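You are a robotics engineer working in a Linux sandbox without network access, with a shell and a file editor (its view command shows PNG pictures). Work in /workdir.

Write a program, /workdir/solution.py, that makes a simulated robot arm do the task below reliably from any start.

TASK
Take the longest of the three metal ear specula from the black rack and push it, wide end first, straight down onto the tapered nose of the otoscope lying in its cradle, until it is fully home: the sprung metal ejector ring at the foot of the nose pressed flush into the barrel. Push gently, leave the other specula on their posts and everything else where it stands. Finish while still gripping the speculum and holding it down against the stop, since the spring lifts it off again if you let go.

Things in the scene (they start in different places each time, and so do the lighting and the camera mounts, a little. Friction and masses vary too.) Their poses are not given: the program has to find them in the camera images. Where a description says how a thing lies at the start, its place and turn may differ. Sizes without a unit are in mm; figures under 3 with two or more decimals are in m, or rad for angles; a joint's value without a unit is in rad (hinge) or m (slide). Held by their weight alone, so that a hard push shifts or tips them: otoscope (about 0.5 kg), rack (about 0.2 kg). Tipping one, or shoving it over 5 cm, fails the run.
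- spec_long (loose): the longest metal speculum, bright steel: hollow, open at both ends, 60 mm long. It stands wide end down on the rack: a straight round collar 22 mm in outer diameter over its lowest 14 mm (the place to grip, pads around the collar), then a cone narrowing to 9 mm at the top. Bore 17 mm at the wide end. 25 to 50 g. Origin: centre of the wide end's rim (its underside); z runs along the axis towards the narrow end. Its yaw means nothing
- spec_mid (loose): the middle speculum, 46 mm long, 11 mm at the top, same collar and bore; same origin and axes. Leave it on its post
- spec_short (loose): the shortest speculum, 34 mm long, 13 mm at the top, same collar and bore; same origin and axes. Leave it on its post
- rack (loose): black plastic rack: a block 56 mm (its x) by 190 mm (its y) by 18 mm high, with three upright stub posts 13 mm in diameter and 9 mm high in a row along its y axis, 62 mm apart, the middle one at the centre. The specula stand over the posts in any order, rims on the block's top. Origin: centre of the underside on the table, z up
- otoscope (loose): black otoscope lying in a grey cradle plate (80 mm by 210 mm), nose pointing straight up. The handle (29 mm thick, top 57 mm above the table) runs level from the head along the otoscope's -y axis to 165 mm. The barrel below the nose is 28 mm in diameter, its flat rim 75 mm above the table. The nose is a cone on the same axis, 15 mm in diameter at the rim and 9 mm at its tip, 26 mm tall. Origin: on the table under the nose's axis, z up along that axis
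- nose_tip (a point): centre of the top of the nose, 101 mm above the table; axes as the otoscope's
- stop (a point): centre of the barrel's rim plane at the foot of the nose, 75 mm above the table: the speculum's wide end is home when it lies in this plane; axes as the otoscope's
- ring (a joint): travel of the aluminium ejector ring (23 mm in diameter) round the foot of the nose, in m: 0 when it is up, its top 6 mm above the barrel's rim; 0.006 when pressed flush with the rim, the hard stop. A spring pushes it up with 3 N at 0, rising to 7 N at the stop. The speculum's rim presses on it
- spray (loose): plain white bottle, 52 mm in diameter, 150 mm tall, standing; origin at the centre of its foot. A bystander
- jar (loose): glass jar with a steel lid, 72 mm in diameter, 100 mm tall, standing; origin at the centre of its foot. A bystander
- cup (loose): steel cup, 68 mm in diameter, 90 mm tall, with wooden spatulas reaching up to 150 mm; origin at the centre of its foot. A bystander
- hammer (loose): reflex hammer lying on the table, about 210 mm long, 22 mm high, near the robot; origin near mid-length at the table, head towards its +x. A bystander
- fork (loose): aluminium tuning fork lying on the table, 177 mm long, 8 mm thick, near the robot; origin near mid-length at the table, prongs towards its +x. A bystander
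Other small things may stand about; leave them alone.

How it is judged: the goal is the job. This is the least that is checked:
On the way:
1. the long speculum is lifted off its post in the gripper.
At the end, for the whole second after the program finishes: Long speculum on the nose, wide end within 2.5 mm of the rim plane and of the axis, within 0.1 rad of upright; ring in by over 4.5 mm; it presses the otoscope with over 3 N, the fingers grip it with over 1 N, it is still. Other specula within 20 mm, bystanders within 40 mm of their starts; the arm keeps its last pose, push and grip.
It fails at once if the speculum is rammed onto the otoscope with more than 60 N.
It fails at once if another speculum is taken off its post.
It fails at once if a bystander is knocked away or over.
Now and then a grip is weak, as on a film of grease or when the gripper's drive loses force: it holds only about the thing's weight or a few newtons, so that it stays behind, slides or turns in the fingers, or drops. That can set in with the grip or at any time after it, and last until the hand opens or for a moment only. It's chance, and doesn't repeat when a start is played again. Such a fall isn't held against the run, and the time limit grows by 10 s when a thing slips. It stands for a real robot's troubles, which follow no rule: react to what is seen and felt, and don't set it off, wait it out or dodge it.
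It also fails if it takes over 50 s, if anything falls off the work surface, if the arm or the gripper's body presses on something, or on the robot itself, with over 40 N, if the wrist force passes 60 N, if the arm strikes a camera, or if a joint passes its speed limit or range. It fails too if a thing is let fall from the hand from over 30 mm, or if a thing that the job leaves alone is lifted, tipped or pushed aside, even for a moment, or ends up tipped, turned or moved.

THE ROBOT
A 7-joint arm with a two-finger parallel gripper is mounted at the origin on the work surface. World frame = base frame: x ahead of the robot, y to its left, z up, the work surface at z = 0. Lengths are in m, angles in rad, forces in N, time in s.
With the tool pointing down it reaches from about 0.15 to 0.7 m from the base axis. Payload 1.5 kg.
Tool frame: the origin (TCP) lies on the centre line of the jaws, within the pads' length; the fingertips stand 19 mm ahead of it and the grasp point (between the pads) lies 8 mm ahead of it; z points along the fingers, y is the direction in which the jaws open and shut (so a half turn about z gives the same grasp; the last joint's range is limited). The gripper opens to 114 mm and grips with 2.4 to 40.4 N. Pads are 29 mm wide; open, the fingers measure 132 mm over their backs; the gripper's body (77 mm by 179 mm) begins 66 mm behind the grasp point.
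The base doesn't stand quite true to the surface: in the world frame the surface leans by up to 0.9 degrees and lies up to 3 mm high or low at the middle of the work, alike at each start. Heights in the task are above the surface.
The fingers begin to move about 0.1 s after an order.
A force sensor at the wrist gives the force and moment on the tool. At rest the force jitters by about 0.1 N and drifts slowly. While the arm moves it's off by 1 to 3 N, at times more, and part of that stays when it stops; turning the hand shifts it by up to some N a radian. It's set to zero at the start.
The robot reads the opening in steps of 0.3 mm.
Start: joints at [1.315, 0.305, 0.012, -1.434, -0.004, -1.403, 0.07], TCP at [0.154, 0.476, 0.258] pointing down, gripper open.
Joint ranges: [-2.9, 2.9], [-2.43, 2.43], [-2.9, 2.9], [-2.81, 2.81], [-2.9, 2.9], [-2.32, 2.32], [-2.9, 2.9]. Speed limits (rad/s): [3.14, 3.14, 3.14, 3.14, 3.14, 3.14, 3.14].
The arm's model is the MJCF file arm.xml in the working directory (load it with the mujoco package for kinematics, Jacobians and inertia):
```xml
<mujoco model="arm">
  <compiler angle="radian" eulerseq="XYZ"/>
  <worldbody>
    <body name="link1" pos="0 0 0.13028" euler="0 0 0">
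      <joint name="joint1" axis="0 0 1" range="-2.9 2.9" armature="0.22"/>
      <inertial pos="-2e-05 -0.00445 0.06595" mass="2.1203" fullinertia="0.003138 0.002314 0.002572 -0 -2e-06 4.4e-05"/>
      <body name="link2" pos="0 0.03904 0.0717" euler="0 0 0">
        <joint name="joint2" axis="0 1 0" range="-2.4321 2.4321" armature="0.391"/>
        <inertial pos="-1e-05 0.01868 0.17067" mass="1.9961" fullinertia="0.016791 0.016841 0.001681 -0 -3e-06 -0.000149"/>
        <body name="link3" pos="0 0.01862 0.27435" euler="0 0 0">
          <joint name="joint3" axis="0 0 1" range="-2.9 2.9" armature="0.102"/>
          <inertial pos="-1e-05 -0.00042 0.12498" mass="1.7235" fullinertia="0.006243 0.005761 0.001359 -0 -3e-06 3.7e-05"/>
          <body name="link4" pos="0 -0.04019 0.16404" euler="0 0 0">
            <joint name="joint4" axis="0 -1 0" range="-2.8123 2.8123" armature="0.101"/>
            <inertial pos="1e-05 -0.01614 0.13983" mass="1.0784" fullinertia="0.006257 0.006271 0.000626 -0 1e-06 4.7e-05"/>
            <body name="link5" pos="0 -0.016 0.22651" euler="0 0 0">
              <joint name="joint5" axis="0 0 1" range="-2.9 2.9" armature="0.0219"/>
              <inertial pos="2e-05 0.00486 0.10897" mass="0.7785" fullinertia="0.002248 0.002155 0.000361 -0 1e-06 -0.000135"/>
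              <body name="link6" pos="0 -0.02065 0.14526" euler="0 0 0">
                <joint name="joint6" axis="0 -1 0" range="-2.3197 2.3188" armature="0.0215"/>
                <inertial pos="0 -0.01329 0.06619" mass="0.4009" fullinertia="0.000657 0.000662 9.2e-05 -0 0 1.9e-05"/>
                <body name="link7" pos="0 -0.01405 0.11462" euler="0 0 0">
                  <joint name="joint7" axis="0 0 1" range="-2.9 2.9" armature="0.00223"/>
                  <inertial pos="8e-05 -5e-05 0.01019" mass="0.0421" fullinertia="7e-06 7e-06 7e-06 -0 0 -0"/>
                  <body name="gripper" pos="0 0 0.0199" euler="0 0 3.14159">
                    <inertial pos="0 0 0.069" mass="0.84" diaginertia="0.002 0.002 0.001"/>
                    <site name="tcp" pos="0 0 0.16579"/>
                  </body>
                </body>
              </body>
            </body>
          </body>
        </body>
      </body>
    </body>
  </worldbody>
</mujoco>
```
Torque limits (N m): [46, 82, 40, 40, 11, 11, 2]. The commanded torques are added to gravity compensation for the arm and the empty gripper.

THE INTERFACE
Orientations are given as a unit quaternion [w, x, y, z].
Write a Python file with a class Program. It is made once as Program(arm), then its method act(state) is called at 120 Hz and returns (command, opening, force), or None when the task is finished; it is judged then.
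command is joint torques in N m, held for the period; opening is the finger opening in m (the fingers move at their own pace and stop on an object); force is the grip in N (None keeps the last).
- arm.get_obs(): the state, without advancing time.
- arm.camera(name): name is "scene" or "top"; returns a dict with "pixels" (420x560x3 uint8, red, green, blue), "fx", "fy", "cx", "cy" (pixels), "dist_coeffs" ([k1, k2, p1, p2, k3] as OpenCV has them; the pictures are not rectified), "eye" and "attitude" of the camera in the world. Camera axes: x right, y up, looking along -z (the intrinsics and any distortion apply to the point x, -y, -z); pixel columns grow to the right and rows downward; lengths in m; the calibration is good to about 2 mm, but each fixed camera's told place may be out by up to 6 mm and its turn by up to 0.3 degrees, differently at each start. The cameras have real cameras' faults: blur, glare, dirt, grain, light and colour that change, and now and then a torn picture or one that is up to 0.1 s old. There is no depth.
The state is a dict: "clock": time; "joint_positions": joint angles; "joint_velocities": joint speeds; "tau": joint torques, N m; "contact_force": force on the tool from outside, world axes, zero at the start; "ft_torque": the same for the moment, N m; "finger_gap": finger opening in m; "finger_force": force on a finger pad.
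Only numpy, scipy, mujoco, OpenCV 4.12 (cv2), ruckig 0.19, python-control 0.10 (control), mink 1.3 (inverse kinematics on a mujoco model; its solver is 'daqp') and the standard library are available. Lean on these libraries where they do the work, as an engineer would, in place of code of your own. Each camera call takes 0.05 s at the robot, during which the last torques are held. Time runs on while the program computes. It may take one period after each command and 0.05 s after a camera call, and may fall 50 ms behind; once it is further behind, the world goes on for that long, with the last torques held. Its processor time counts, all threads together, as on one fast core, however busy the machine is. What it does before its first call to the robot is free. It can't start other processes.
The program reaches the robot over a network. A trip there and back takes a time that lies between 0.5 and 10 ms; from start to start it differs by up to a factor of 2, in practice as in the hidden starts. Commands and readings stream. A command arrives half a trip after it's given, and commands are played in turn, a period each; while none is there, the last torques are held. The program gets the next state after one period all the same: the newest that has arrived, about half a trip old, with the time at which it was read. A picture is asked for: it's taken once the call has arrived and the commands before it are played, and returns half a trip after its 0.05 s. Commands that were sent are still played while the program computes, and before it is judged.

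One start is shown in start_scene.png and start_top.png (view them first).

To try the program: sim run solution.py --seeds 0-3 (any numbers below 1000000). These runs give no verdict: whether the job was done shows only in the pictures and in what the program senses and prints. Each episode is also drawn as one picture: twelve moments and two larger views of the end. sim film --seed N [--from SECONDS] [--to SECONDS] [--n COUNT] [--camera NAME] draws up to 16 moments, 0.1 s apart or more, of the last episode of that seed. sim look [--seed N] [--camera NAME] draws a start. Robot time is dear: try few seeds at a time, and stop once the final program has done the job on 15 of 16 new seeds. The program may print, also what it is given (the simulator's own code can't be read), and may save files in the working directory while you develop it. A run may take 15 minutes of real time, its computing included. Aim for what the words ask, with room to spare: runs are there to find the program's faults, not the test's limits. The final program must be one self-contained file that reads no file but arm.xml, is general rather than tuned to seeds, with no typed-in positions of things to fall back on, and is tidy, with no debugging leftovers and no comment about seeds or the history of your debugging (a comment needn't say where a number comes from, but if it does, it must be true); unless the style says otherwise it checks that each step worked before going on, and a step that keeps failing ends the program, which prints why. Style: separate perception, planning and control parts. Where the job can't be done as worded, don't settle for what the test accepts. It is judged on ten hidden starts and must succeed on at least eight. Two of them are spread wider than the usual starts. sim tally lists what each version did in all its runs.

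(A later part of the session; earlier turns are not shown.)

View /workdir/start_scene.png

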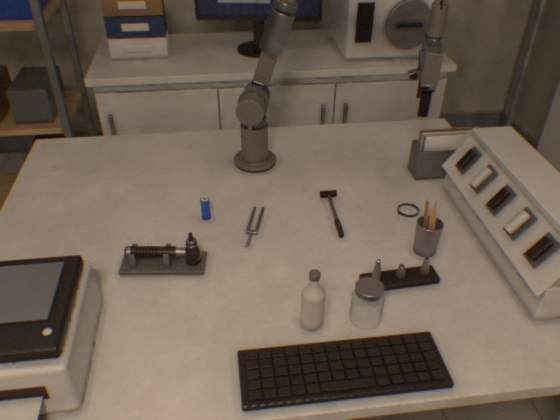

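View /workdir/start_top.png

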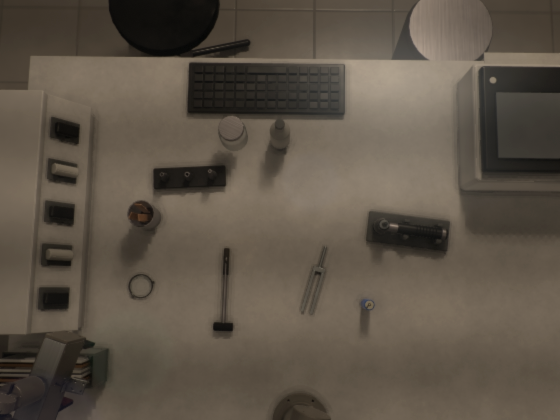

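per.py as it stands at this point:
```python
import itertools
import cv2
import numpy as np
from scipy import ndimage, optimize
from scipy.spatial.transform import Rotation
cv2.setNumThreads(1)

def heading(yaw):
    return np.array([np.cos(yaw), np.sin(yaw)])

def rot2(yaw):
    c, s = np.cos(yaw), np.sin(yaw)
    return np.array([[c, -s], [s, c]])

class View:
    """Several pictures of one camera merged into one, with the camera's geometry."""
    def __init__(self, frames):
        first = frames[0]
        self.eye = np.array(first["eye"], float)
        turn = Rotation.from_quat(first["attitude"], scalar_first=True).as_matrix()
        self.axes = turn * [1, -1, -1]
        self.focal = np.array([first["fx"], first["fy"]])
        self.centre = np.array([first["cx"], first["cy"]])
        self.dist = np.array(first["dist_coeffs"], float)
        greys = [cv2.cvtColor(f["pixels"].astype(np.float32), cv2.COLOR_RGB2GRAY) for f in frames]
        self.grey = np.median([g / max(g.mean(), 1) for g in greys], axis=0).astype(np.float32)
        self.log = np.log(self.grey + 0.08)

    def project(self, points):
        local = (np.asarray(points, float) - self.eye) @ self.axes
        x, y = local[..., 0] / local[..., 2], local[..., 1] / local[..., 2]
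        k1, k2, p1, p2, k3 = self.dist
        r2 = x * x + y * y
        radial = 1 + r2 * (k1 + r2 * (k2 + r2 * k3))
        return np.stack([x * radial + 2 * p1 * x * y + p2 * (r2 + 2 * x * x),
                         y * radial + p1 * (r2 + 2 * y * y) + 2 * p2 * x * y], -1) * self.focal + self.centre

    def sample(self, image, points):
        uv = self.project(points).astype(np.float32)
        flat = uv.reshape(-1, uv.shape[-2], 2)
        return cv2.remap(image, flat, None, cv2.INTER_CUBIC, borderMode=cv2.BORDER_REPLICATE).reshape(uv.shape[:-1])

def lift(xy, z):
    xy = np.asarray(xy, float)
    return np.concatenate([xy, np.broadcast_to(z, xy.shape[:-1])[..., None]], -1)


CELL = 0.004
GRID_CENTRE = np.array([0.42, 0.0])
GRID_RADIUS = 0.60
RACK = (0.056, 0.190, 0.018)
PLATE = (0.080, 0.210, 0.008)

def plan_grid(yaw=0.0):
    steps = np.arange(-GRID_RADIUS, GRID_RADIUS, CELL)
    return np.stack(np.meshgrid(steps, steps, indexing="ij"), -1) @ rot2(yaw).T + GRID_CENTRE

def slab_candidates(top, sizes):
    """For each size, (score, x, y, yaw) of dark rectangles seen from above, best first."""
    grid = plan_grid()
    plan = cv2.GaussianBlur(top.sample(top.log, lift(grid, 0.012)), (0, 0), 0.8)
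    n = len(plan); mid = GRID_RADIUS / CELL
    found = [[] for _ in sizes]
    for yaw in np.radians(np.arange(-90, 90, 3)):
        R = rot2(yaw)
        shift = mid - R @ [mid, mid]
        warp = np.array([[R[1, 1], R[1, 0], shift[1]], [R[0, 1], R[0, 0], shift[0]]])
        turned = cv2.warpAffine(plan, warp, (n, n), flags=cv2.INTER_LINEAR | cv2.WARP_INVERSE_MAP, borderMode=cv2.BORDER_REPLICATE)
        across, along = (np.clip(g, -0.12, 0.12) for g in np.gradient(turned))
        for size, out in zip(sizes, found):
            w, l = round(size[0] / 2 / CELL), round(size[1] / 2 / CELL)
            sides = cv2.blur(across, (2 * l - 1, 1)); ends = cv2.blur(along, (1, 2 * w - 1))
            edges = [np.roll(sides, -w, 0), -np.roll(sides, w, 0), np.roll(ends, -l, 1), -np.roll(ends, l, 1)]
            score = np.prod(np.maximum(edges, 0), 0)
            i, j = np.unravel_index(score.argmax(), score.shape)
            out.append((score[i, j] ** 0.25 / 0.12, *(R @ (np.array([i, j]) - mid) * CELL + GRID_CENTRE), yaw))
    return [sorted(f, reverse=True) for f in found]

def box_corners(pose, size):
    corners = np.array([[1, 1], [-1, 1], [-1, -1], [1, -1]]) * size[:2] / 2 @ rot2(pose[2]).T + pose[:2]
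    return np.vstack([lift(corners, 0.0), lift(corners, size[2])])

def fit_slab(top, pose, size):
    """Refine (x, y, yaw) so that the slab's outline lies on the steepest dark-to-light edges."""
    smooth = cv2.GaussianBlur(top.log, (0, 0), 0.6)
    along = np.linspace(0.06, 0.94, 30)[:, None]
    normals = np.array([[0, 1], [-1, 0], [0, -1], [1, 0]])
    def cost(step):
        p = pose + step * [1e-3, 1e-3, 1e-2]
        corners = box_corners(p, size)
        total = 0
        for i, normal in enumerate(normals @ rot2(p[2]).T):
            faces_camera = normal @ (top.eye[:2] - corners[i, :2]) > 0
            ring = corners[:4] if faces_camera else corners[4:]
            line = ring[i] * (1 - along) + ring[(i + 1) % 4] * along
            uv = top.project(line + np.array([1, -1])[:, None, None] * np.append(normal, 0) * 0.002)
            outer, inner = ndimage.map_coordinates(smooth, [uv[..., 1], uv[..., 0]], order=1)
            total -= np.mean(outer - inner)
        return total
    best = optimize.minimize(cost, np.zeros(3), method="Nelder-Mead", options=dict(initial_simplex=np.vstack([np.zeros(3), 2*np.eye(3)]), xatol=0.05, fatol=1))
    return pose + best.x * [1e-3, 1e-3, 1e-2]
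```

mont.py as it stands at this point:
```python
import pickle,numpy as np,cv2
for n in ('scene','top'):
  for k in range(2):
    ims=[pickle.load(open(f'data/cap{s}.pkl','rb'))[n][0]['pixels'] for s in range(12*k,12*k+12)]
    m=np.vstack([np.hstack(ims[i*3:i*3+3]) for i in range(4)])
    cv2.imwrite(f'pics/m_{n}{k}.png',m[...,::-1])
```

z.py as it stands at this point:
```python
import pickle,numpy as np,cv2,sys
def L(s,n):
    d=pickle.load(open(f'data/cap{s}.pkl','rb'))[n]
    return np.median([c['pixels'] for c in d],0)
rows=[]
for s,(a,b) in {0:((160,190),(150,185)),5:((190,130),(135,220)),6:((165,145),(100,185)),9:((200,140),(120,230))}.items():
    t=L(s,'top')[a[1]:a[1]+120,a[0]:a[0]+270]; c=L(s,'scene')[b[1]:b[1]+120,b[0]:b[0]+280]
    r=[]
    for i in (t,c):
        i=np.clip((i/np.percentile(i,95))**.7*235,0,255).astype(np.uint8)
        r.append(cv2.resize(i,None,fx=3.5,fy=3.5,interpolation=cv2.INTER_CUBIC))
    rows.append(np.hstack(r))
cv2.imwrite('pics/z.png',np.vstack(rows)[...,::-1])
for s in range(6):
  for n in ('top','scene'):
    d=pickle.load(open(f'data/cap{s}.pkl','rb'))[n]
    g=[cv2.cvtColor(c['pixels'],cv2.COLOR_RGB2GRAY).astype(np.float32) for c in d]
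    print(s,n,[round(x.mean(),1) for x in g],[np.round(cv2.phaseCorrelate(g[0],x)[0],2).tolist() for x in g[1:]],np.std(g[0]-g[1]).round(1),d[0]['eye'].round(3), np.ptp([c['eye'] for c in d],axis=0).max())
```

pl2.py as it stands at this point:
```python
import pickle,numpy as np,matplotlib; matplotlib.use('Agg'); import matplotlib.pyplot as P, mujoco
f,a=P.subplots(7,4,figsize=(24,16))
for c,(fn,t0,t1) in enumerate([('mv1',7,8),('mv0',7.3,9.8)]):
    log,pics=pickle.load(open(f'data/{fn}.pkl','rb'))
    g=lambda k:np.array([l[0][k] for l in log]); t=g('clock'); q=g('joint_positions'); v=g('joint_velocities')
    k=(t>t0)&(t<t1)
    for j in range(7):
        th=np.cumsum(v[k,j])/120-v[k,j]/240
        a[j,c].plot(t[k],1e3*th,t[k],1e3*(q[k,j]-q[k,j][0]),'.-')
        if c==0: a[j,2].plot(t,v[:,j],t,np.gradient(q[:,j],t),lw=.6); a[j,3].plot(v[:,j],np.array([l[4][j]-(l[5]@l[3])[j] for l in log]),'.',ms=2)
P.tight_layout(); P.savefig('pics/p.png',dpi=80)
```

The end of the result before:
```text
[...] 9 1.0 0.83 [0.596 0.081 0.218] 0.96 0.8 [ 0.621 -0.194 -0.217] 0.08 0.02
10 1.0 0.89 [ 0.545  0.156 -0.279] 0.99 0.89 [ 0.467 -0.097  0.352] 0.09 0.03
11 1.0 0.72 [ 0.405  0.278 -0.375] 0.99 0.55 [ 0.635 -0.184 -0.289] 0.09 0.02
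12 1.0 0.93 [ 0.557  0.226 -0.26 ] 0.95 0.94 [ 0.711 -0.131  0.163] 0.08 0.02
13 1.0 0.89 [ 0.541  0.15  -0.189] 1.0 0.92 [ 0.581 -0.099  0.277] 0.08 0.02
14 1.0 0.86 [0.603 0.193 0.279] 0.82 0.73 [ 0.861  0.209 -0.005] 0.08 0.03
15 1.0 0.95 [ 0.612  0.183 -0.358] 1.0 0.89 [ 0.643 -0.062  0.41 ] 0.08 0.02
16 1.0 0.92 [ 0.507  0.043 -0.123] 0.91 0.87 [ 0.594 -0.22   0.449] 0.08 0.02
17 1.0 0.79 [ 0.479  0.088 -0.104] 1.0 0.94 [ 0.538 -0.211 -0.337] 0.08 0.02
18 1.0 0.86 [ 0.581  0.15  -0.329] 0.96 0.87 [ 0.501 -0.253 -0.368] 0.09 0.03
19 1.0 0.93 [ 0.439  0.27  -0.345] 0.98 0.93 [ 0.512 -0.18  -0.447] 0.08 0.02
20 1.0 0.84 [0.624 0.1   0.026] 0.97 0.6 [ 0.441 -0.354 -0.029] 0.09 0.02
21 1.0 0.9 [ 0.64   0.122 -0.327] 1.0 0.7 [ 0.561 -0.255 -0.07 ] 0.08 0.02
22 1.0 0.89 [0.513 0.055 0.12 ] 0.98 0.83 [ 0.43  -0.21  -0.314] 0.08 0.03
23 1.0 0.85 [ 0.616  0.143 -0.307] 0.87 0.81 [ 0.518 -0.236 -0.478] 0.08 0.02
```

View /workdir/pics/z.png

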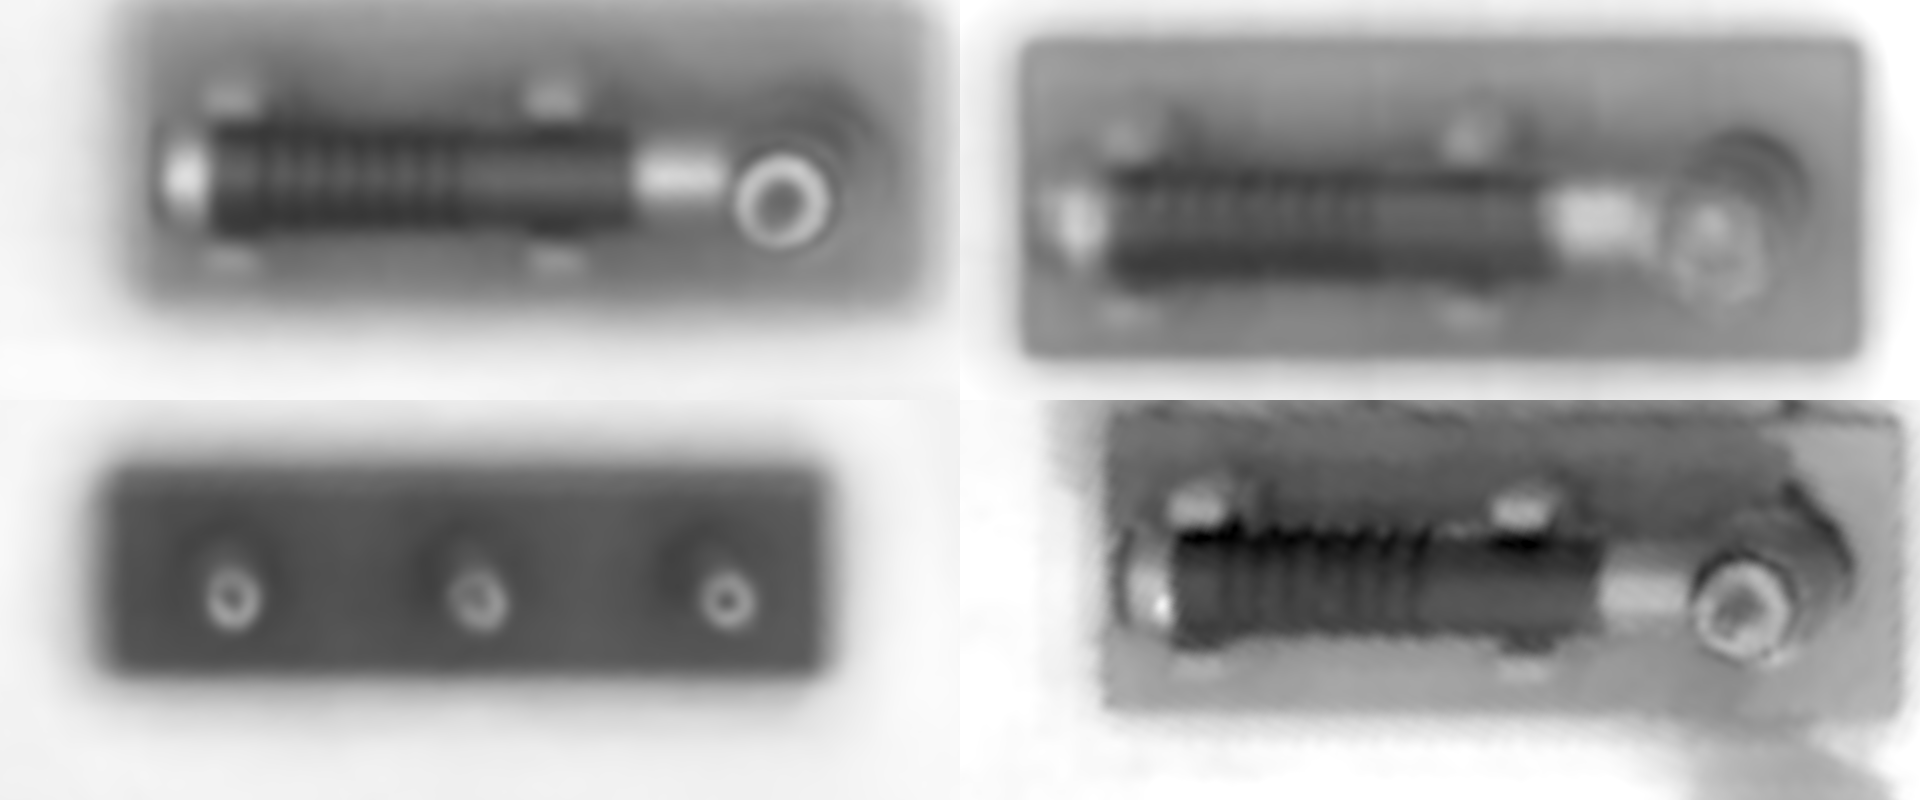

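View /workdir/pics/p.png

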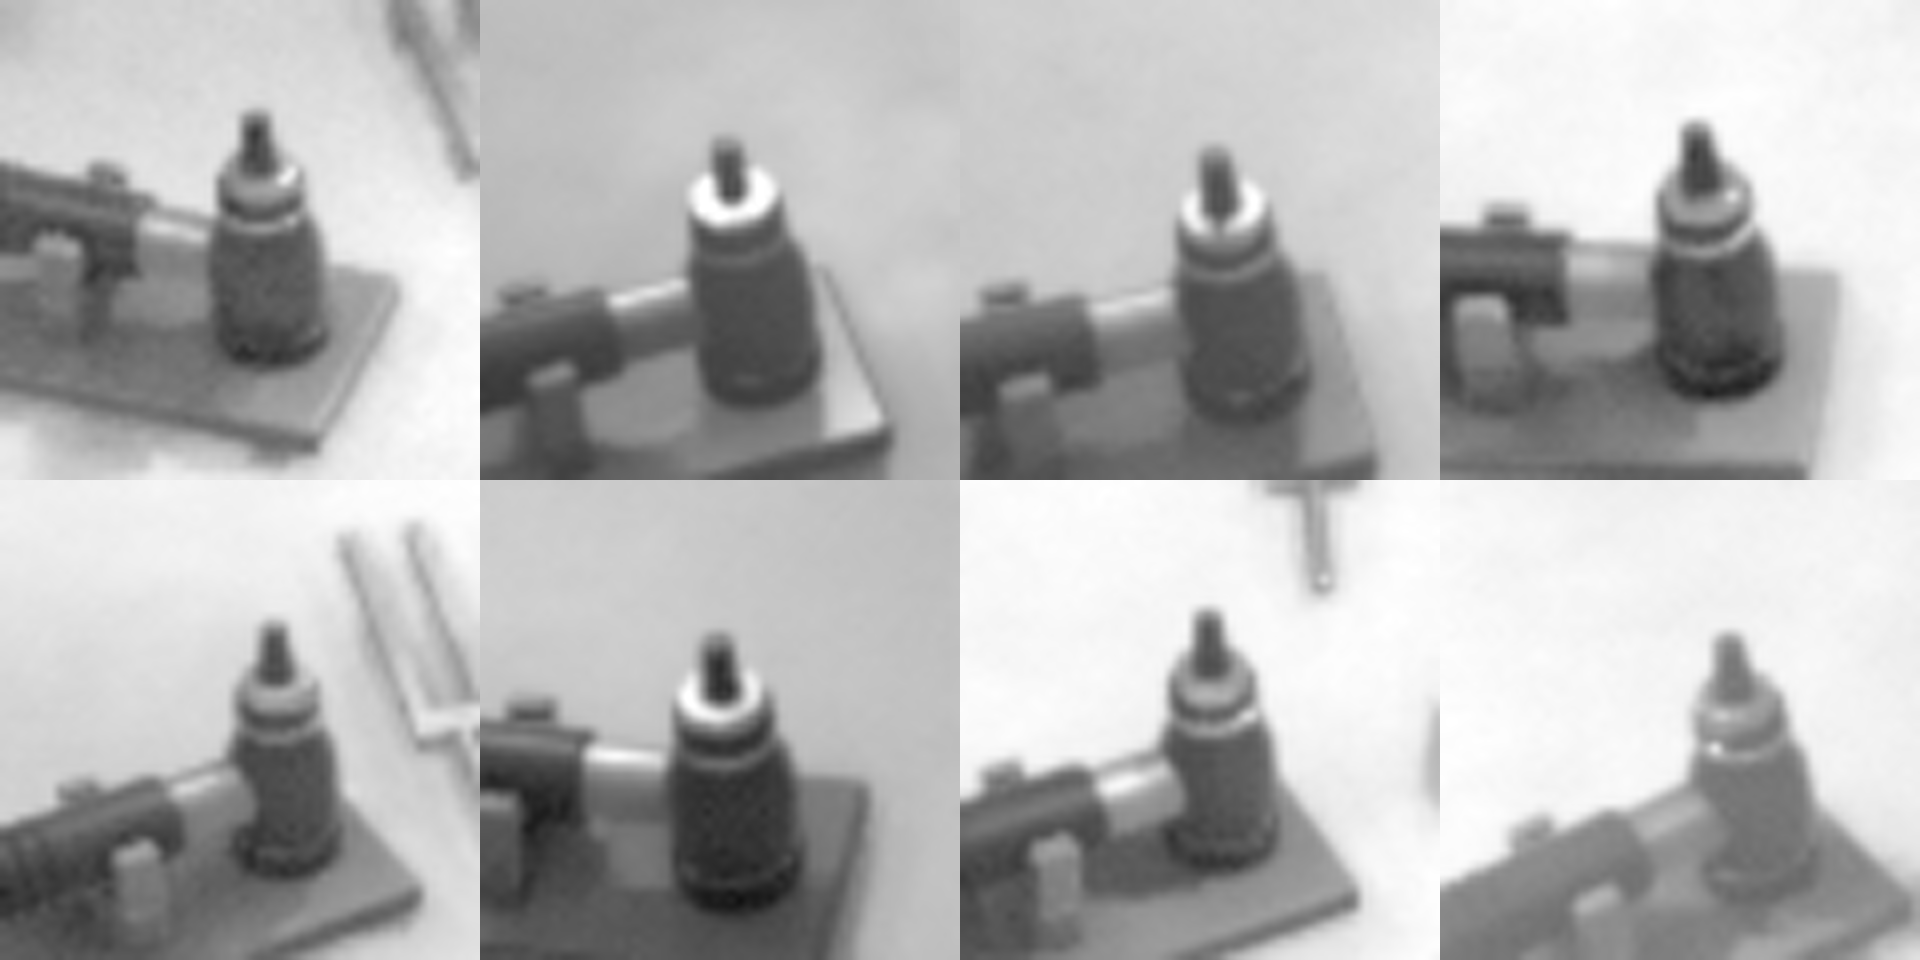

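```bash
cd /workdir; python - <<'E'
s=open('per.py').read()
a=s[:s.index('CELL = ')]; b=s[s.index('def box_corners'):]
s=a+'''
CELL = 0.004
GRID_CENTRE = np.array([0.42, 0.0])
GRID_RADIUS = 0.56
RACK = (0.056, 0.190, 0.018)
PLATE = (0.080, 0.210, 0.008)
NOSE_ON_PLATE = 0.075
POSTS = (-0.062, 0.0, 0.062)
SPECULA = ((0.060, 0.0045), (0.046, 0.0055), (0.034, 0.0065))
COLLAR_RADIUS, COLLAR_HEIGHT = 0.011, 0.014
RIM_HEIGHT, RING_TRAVEL, NOSE_HEIGHT = 0.075, 0.006, 0.101
BYSTANDERS = {"bottle": ((0.0, 0.026), (0.100, 0.026), (0.125, 0.012), (0.150, 0.013)),
              "jar": ((0.0, 0.036), (0.100, 0.034)),
              "cup": ((0.0, 0.032), (0.090, 0.034))}

def plan_grid():
    steps = np.arange(-GRID_RADIUS, GRID_RADIUS, CELL)
    return np.stack(np.meshgrid(steps, steps, indexing="ij"), -1) + GRID_CENTRE

def slab_template(size, handle):
    w, l = round(size[0] / 2 / CELL), round(size[1] / 2 / CELL)
    margin = 3
    template = np.zeros((2 * (w + margin) + 1, 2 * (l + margin) + 1), np.float32)
    template[margin:-margin, margin:-margin] = -1
    if handle:
        template[w + margin - 3:w + margin + 4, margin + 5:-margin - 5] = -1.8
    return cv2.GaussianBlur(template, (0, 0), 1.0)

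def slab_candidates(top, size, handle):
    """Poses (x, y, yaw) of dark rectangles of this size seen from above, with scores, best first."""
    plan = cv2.GaussianBlur(top.sample(top.log, lift(plan_grid(), 0.012)), (0, 0), 0.8)
    template = slab_template(size, handle)
    w, l = round(size[0] / 2 / CELL), round(size[1] / 2 / CELL)
    mid = GRID_RADIUS / CELL
    found = []
    for yaw in np.radians(np.arange(-90, 90, 3)):
        turn = rot2(yaw)
        warp = np.column_stack([turn, mid - turn @ [mid, mid]])[::-1, [1, 0, 2]]
        turned = cv2.warpAffine(plan, warp, plan.shape, flags=cv2.INTER_LINEAR | cv2.WARP_INVERSE_MAP, borderMode=cv2.BORDER_REPLICATE)
        across, along = (np.clip(g / 0.08, -1, 1) for g in np.gradient(turned))
        sides, ends = cv2.blur(across, (2 * l - 1, 1)), cv2.blur(along, (1, 2 * w - 1))
        edges = [np.roll(sides, -w, 0), -np.roll(sides, w, 0), np.roll(ends, -l, 1), -np.roll(ends, l, 1)]
        likeness = np.pad(cv2.matchTemplate(turned, template, cv2.TM_CCOEFF_NORMED), [(n // 2,) * 2 for n in template.shape])
        score = np.prod(np.maximum(edges, 0), 0) ** 0.25 * likeness
        for _ in range(2):
            i, j = np.unravel_index(score.argmax(), score.shape)
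            found.append((score[i, j], np.append(turn @ (np.array([i, j]) - mid) * CELL + GRID_CENTRE, yaw)))
            cv2.circle(score, (int(j), int(i)), 20, 0, -1)
    distinct = []
    for score, pose in sorted(found, key=lambda f: -f[0]):
        if all(np.linalg.norm(pose[:2] - other[:2]) > 0.06 for _, other in distinct):
            distinct.append((score, pose))
    return distinct[:4]

'''+b+'''
def lathe(xy, *profile):
    """Points on the upright solid of revolution with the given (height, radius) sections."""
    circle = heading(np.linspace(0, 2 * np.pi, 28, endpoint=False)).T
    return np.vstack([lift(xy + radius * circle, z) for z, radius in profile])

class Sketch:
    """A picture of convex solids as a camera would see them, for comparing with a real picture.

    Parts are (surface, points), painted in turn. Each surface's brightness is left free and found by regression."""
    FINE = 4
    def __init__(self, view, parts, focus, margin=3, hidden=(), blur=0.75):
        self.view = view
        outline = view.project(np.vstack(focus))
        self.corner = np.floor(outline.min(0)).astype(int) - margin - 2
        self.size = np.ceil(outline.max(0)).astype(int) + margin + 3 - self.corner
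        self.surfaces = list(dict.fromkeys(surface for surface, _ in parts))
        labels = self._paint([(self.surfaces.index(surface) + 1, points) for surface, points in parts])
        self.layers = [self._soften(labels == i + 1, blur) for i in range(len(self.surfaces))]
        region = self._soften(self._paint([(1, points) for points in focus]), 0) > 0
        region = cv2.dilate(region.astype(np.uint8), cv2.getStructuringElement(cv2.MORPH_ELLIPSE, (2 * margin + 1,) * 2))
        covered = cv2.dilate((self._soften(self._paint([(1, points) for points in hidden]), 0) > 0).astype(np.uint8), np.ones((5, 5)))
        self.region = (region > 0) & (covered == 0)

    def _paint(self, parts):
        canvas = np.zeros(self.size[::-1] * self.FINE, np.uint8)
        for label, points in parts:
            uv = (self.view.project(points) - self.corner + 0.5) * self.FINE - 0.5
            cv2.fillConvexPoly(canvas, cv2.convexHull(np.round(uv * 16).astype(np.int32)), label, shift=4)
        return canvas

    def _soften(self, mask, blur):
        mask = mask.astype(np.float32)
        if blur:
            mask = cv2.GaussianBlur(mask, (0, 0), blur * self.FINE)
        return cv2.resize(mask, tuple(self.size), interpolation=cv2.INTER_AREA)

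    def patch(self, shift, margin=0):
        warp = np.column_stack([np.eye(2), self.corner + shift - margin])
        return cv2.warpAffine(self.view.grey, warp, tuple(self.size + 2 * margin), flags=cv2.INTER_CUBIC | cv2.WARP_INVERSE_MAP, borderMode=cv2.BORDER_REPLICATE)

    def search(self, shades, reach, start=(0, 0)):
        """Whole-pixel shift at which the sketch, in its usual shades (background 1), best matches the picture."""
        template = 1 + sum((shades[s] - 1) * layer for s, layer in zip(self.surfaces, self.layers))
        start = np.round(start)
        score = cv2.matchTemplate(self.patch(start, reach), template, cv2.TM_CCOEFF_NORMED, mask=self.region.astype(np.float32))
        _, best, _, where = cv2.minMaxLoc(np.nan_to_num(score, posinf=0, neginf=0))
        return start + where - reach, best

    def compare(self, shift):
        """Robust regression of the picture on the surfaces: residuals, weights, design matrix, fitted picture."""
        rows, cols = np.indices(self.region.shape)
        basis = np.stack([np.ones(rows.shape), rows / len(rows), cols / len(rows), *self.layers], -1)
        design, seen = basis[self.region], self.patch(shift)[self.region]
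        weight = np.ones(len(seen))
        scale = 0.25 * seen.std() + 1e-6
        for _ in range(3):
            weighted = design.T * weight
            shades = np.linalg.solve(weighted @ design + 1e-4 * np.eye(len(weighted)), weighted @ seen)
            residual = (seen - design @ shades) / scale
            weight = 1 / (1 + residual ** 2)
        return residual, weight, design, basis @ shades / scale

    def refine(self, shift):
        shift = np.array(shift, float)
        for _ in range(10):
            residual, weight, design, fitted = self.compare(shift)
            slopes = [-g[self.region] for g in np.gradient(fitted)[::-1]]
            root = np.sqrt(weight)
            step = np.linalg.lstsq(np.column_stack([*slopes, design]) * root[:, None], residual * root, rcond=1e-6)[0][:2]
            shift += np.clip(step, -0.5, 0.5)
            if np.abs(step).max() < 0.02:
                break
        return shift

    def misfit(self, shift):
        return np.log1p(self.compare(shift)[0] ** 2).sum()

def unproject(view, pixel, z, guess):
    """The point at height z that the camera sees at this pixel."""
    return optimize.fsolve(lambda xy: view.project(np.append(xy, z)) - pixel, guess, xtol=1e-6)

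SHADES = dict(head=0.25, band=0.6, barrel=0.3, ring=0.8, ring_side=0.6, nose=0.25, tip=0.4, plate=0.45, neck=0.7, handle=0.2, rim=.35,
              rack=0.25, rack_side=0.2, steel=0.55, lip=0.7, bore=0.2, finger=0.1)

def otoscope_parts(xy, yaw):
    def rod(y0, y1, radius):
        circle = heading(np.linspace(0, 2 * np.pi, 12, endpoint=False)).T * radius
        return np.vstack([lift(np.column_stack([circle[:, 0], np.full(12, y)]) @ rot2(yaw).T + xy, 0.0425 + circle[:, 1]) for y in (y0, y1)])
    plate = np.append(xy - rot2(yaw) @ [0, NOSE_ON_PLATE], yaw)
    return [("plate", box_corners(plate, PLATE)),
            ("neck", rod(-0.015, -0.042, 0.011)), ("handle", rod(-0.042, -0.150, 0.0145)), ("neck", rod(-0.150, -0.162, 0.012)),
            ("head", lathe(xy, (0.010, 0.020), (0.050, 0.019), (0.062, 0.015))),
            ("band", lathe(xy, (0.061, 0.0152), (0.065, 0.0152))),
            ("barrel", lathe(xy, (0.066, 0.014), (RIM_HEIGHT, 0.014))),
            ("rim", lathe(xy, (RIM_HEIGHT, 0.014))),
            ("ring_side", lathe(xy, (RIM_HEIGHT, 0.0115), (0.081, 0.0115))),
            ("ring", lathe(xy, (0.081, 0.0115))),
            ("nose", lathe(xy, (0.081, 0.0068), (NOSE_HEIGHT, 0.0045))),
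            ("tip", lathe(xy, (NOSE_HEIGHT, 0.0045)))]

def find_nose(top, plate):
    options = []
    for yaw in (plate[2], plate[2] + np.pi):
        xy = plate[:2] + rot2(yaw) @ [0, NOSE_ON_PLATE]
        parts = otoscope_parts(xy, yaw)
        focus = [np.vstack([points for _, points in parts[1:]])]
        options.append((Sketch(top, parts, focus, margin=1).search(SHADES, 2)[1], xy, yaw))
    _, xy, yaw = max(options, key=lambda o: o[0])
    print(' flip',np.round([o[0] for o in options],2),end='')
    sketch = Sketch(top, otoscope_parts(xy, yaw), [lathe(xy, (RIM_HEIGHT, 0.014), (NOSE_HEIGHT, 0.0045))], margin=1)
    shift = sketch.refine(sketch.search(SHADES, 2)[0])
    DBG.append((sketch,shift))
    return unproject(top, top.project(lift(xy, 0.081)) + shift, 0.081, xy), yaw, xy

def speculum_parts(xy, kind, base=RACK[2], tag=0):
    length, tip = SPECULA[kind]
    return [("steel", lathe(xy, (base, COLLAR_RADIUS), (base + COLLAR_HEIGHT, COLLAR_RADIUS), (base + length, tip))),
            ("lip", lathe(xy, (base + length, tip))),
            ("bore", lathe(xy, (base + length, tip - 0.002)))]

def post_places(rack):
    return [rack[:2] + rot2(rack[2]) @ [0, y] for y in POSTS]

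def rack_parts(rack, order):
    corners = box_corners(rack, RACK)
    parts = [("rack_side", corners), ("rack", corners[4:])]
    for xy, kind in zip(post_places(rack), order):
        if kind is not None:
            parts += speculum_parts(xy, kind)
    return parts

def outline_score(view, profile, places):
    """How well the outline of an upright round thing at each place lies along edges in the picture."""
    smooth = cv2.GaussianBlur(view.log, (0, 0), 0.8)
    gy, gx = np.gradient(smooth)
    scale = gx * gx + gy * gy + 0.012 ** 2
    fields = np.dstack([(gx * gx - gy * gy) / scale, 2 * gx * gy / scale])
    scores = []
    for block in places:
        middle = block.mean(0)
        hull = cv2.convexHull(view.project(lathe(middle, *profile)).astype(np.float32))[:, 0]
    return scores
DBG=[]
'''
open('per.py','w').write(s)
E
cat > dbg.py <<'E'
import numpy as np,cv2
def show(items,fn,f=5,per=8):
    tiles=[]
    for sk,sh in items:
        p=sk.patch(sh); fit=sk.compare(sh)[3]*(0.25*p[sk.region].std()); mx=np.percentile(p,99)
        tiles.append(cv2.resize(np.vstack([p,fit*sk.region])/mx,None,fx=f,fy=f,interpolation=cv2.INTER_NEAREST))
    h=max(t.shape[0] for t in tiles)+4; w=max(t.shape[1] for t in tiles)+4
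    tiles=[np.pad(t,((0,h-t.shape[0]),(0,w-t.shape[1]))) for t in tiles]
    while len(tiles)%per: tiles.append(tiles[0]*0)
    cv2.imwrite(fn,(np.clip(np.vstack([np.hstack(tiles[i:i+per]) for i in range(0,len(tiles),per)]),0,1)**.7*255).astype(np.uint8))
E
cat > t2.py <<'E'
from per import *
import pickle,time,dbg
S=[];Rk=[];T=[]
for s in range(24):
    d=pickle.load(open(f'data/cap{s}.pkl','rb')); t=View(d['top']); sc=View(d['scene'])
    t0=time.time(); r=slab_candidates(t,RACK,0); p=slab_candidates(t,PLATE,1)
    rp=fit_slab(t,r[0][1],RACK); pp=fit_slab(t,p[0][1],PLATE)
    print(s,np.round([x[0] for x in r[:2]+p[:2]],2),end='')
    n,yaw,n0=find_nose(t,pp); print(' dn',((n-n0)*1e3).round(1),end='')
    sk=Sketch(sc,otoscope_parts(n,yaw),[lathe(n,(.058,.016),(.075,.014),(.101,.0045))],margin=3)
    sh,c=sk.search(SHADES,9); sh=sk.refine(sh); S.append((sk,sh)); print(' nose',sh.round(2),round(c,2),end='')
    foc=[x for _,x in rack_parts(rp,(0,0,0))]
    orders=list(itertools.permutations(range(3)))
    sk=Sketch(sc,rack_parts(rp,(1,1,1)),foc); s2,c=sk.search(SHADES,4,sh); s2=sk.refine(s2)
    sks=[Sketch(sc,rack_parts(rp,o),foc) for o in orders]; ms=np.array([k.misfit(s2) for k in sks]); i=ms.argmin(); s2=sks[i].refine(s2); Rk.append((sks[i],s2))
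    print(' rack-nose',(s2-sh).round(2),round(c,2),orders[i],np.sort(ms-ms.min())[1].round(),end='')
    foc=[x for _,x in rack_parts(rp,(0,0,0))[2:]]
    sks=[Sketch(t,rack_parts(rp,o),foc,margin=1) for o in orders]; shs=[k.refine((0,0)) for k in sks]; ms=np.array([k.misfit(x) for k,x in zip(sks,shs)]); j=ms.argmin(); T.append((sks[j],shs[j]))
    print(' top',orders[j],np.sort(ms-ms.min())[1].round(),shs[j].round(2),round(time.time()-t0,2))
dbg.show(S+DBG,'pics/z.png',5,12); dbg.show(Rk,'pics/p.png',3,6); dbg.show(T,'pics/q.png',4,6)
E
python t2.py
```

View /workdir/pics/z.png

View /workdir/pics/p.png

```text
0 [0.74 0.62 0.81 0.62] flip [0.78 0.18] dn [-0.1  2.2] nose [-0.94 -3.14] 0.95 rack-nose [ 0.2  -0.73] 0.9 (1, 0, 2) 76.0 top (2, 0, 1) 2.0 [-0.6   0.43] 0.4
1 [0.96 0.61 0.85 0.69] flip [0.79 0.18] dn [-0.1  0.2] nose [-3.9   5.42] 0.94 rack-nose [ 0.86 -0.09] 0.45 (0, 2, 1) 118.0 top (0, 2, 1) 38.0 [-0.44 -0.  ] 0.39
2 [0.92 0.58 0.89 0.68] flip [0.71 0.43] dn [0.8 1.5] nose [ 1.36 -0.34] 0.94 rack-nose [-0.5  -0.46] 0.9 (2, 0, 1) 119.0 top (2, 0, 1) 41.0 [-0.33 -0.34] 0.39
3 [0.92 0.68 0.84 0.8 ] flip [0.69 0.45] dn [2.9 0.7] nose [1.6  2.03] 0.9 rack-nose [-0.49  0.11] 0.64 (0, 1, 2) 112.0 top (0, 1, 2) 73.0 [-0.59 -0.5 ] 0.43
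4 [0.95 0.7  0.79 0.71] flip [0.68 0.4 ] dn [ 0.5 -0.1] nose [-0.61  0.24] 0.77 rack-nose [1.53 0.13] 0.7 (0, 1, 2) 41.0 top (0, 2, 1) 28.0 [0.02 0.14] 0.41
5 [0.96 0.67 0.89 0.65] flip [0.66 0.4 ] dn [0.5 0.6] nose [-1.53  2.32] 0.94 rack-nose [ 0.38 -1.05] 0.89 (1, 0, 2) 113.0 top (1, 0, 2) 45.0 [-0.36  0.13] 0.41
6 [0.94 0.7  0.81 0.74] flip [0.73 0.39] dn [-0.   0.5] nose [0.9 2.2] 0.87 rack-nose [ 0.23 -0.41] 0.88 (2, 0, 1) 82.0 top (2, 0, 1) 56.0 [-0.09 -0.04] 0.39
7 [0.91 0.64 0.9  0.79] flip [0.7  0.17] dn [0.3 0.9] nose [ 1.55 -0.63] 0.89 rack-nose [ 0.63 -0.34] 0.92 (2, 1, 0) 126.0 top (2, 1, 0) 99.0 [-0.32  0.04] 0.42
8 [0.95 0.68 0.78 0.76] flip [0.6  0.24] dn [-1.3  0.2] nose [1.13 4.86] 0.95 rack-nose [-0.14 -0.81] 0.86 (2, 0, 1) 82.0 top (2, 0, 1) 50.0 [ 0.32 -0.01] 0.42
9 [0.95 0.6  0.84 0.63] flip [0.79 0.24] dn [0.9 0.3] nose [ 0.44 -0.83] 0.94 rack-nose [-0.75  0.13] 0.77 (0, 1, 2) 63.0 top (0, 1, 2) 41.0 [-0.32 -0.01] 0.42
10 [0.94 0.56 0.87 0.75] flip [0.74 0.39] dn [0.8 0.1] nose [2.02 2.3 ] 0.95 rack-nose [ 0.66 -0.1 ] 0.8 (2, 0, 1) 116.0 top (2, 0, 1) 92.0 [-0.49 -0.36] 0.41
11 [0.96 0.53 0.8  0.57] flip [0.67 0.06] dn [ 0.3 -0.1] nose [-2.12  2.51] 0.88 rack-nose [ 0.97 -1.3 ] 0.95 (1, 2, 0) 92.0 top (1, 2, 0) 41.0 [0.32 0.14] 0.39
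12 [0.96 0.76 0.82 0.7 ] flip [0.74 0.28] dn [-0.8 -1.2] nose [-1.25  5.57] 0.93 rack-nose [ 0.12 -1.56] 0.85 (0, 2, 1) 95.0 top (0, 2, 1) 32.0 [ 0.25 -0.19] 0.37
13 [0.94 0.58 0.89 0.63] flip [0.74 0.38] dn [-2.1  2. ] nose [-1.28  0.97] 0.93 rack-nose [-0.28 -0.83] 0.93 (0, 1, 2) 112.0 top (0, 1, 2) 26.0 [-0.24 -0.12] 0.37
14 [0.95 0.6  0.72 0.69] flip [0.58 0.33] dn [0.5 0.9] nose [-0.93  2.55] 0.95 rack-nose [ 1.03 -1.34] 0.87 (2, 0, 1) 141.0 top (2, 0, 1) 57.0 [ 0.   -0.94] 0.36
15 [0.95 0.74 0.87 0.73] flip [0.7 0.3] dn [ 0.7 -0.6] nose [-0.51  2.9 ] 0.93 rack-nose [ 0.41 -0.03] 0.78 (1, 0, 2) 148.0 top (1, 0, 2) 92.0 [ 0.1  -0.47] 0.36
16 [0.95 0.69 0.74 0.66] flip [0.6  0.29] dn [0.  0.2] nose [5.31 3.95] 0.94 rack-nose [-0.05 -1.11] 0.91 (0, 2, 1) 111.0 top (0, 2, 1) 42.0 [-0.04 -0.17] 0.36
17 [0.95 0.63 0.87 0.65] flip [0.74 0.32] dn [-0.9  2.1] nose [-3.72  5.96] 0.95 rack-nose [ 1.56 -1.6 ] 0.93 (1, 2, 0) 113.0 top (0, 1, 2) 13.0 [-0.24  0.56] 0.35
18 [0.95 0.63 0.74 0.71] flip [0.59 0.14] dn [0.4 0.3] nose [0.72 3.7 ] 0.88 rack-nose [ 0.7  -0.15] 0.24 (1, 2, 0) 87.0 top (0, 2, 1) 19.0 [-0.11  0.25] 0.37
19 [0.96 0.7  0.89 0.7 ] flip [0.65 0.24] dn [-0.4 -0.7] nose [-2.74 -1.1 ] 0.93 rack-nose [ 0.87 -0.93] 0.94 (0, 2, 1) 93.0 top (0, 2, 1) 75.0 [ 0.19 -0.43] 0.36
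20 [0.95 0.7  0.72 0.68] flip [0.28 0.04] dn [1.5 1.6] nose [-3.16  2.11] 0.92 rack-nose [5.1  0.69] 0.71 (2, 0, 1) 120.0 top (2, 0, 1) 53.0 [ 0.22 -0.14] 0.38
21 [0.91 0.69 0.9  0.73] flip [0.67 0.47] dn [-0.1  0.2] nose [-2.91 -0.64] 0.94 rack-nose [-0.19  0.24] 0.81 (2, 1, 0) 114.0 top (2, 1, 0) 108.0 [-0.08 -0.64] 0.36
22 [0.92 0.55 0.83 0.78] flip [0.76 0.26] dn [1.2 1.6] nose [ 2.11 -0.45] 0.94 rack-nose [-0.1  -0.52] 0.91 (1, 0, 2) 23.0 top (1, 0, 2) 32.0 [-0.35 -0.7 ] 0.35
23 [0.91 0.69 0.81 0.71] flip [0.63 0.17] dn [1.2 0.1] nose [3.45 0.65] 0.94 rack-nose [0.12 0.2 ] 0.7 (1, 2, 0) 96.0 top (1, 2, 0) 13.0 [-0.05 -0.42] 0.36
```

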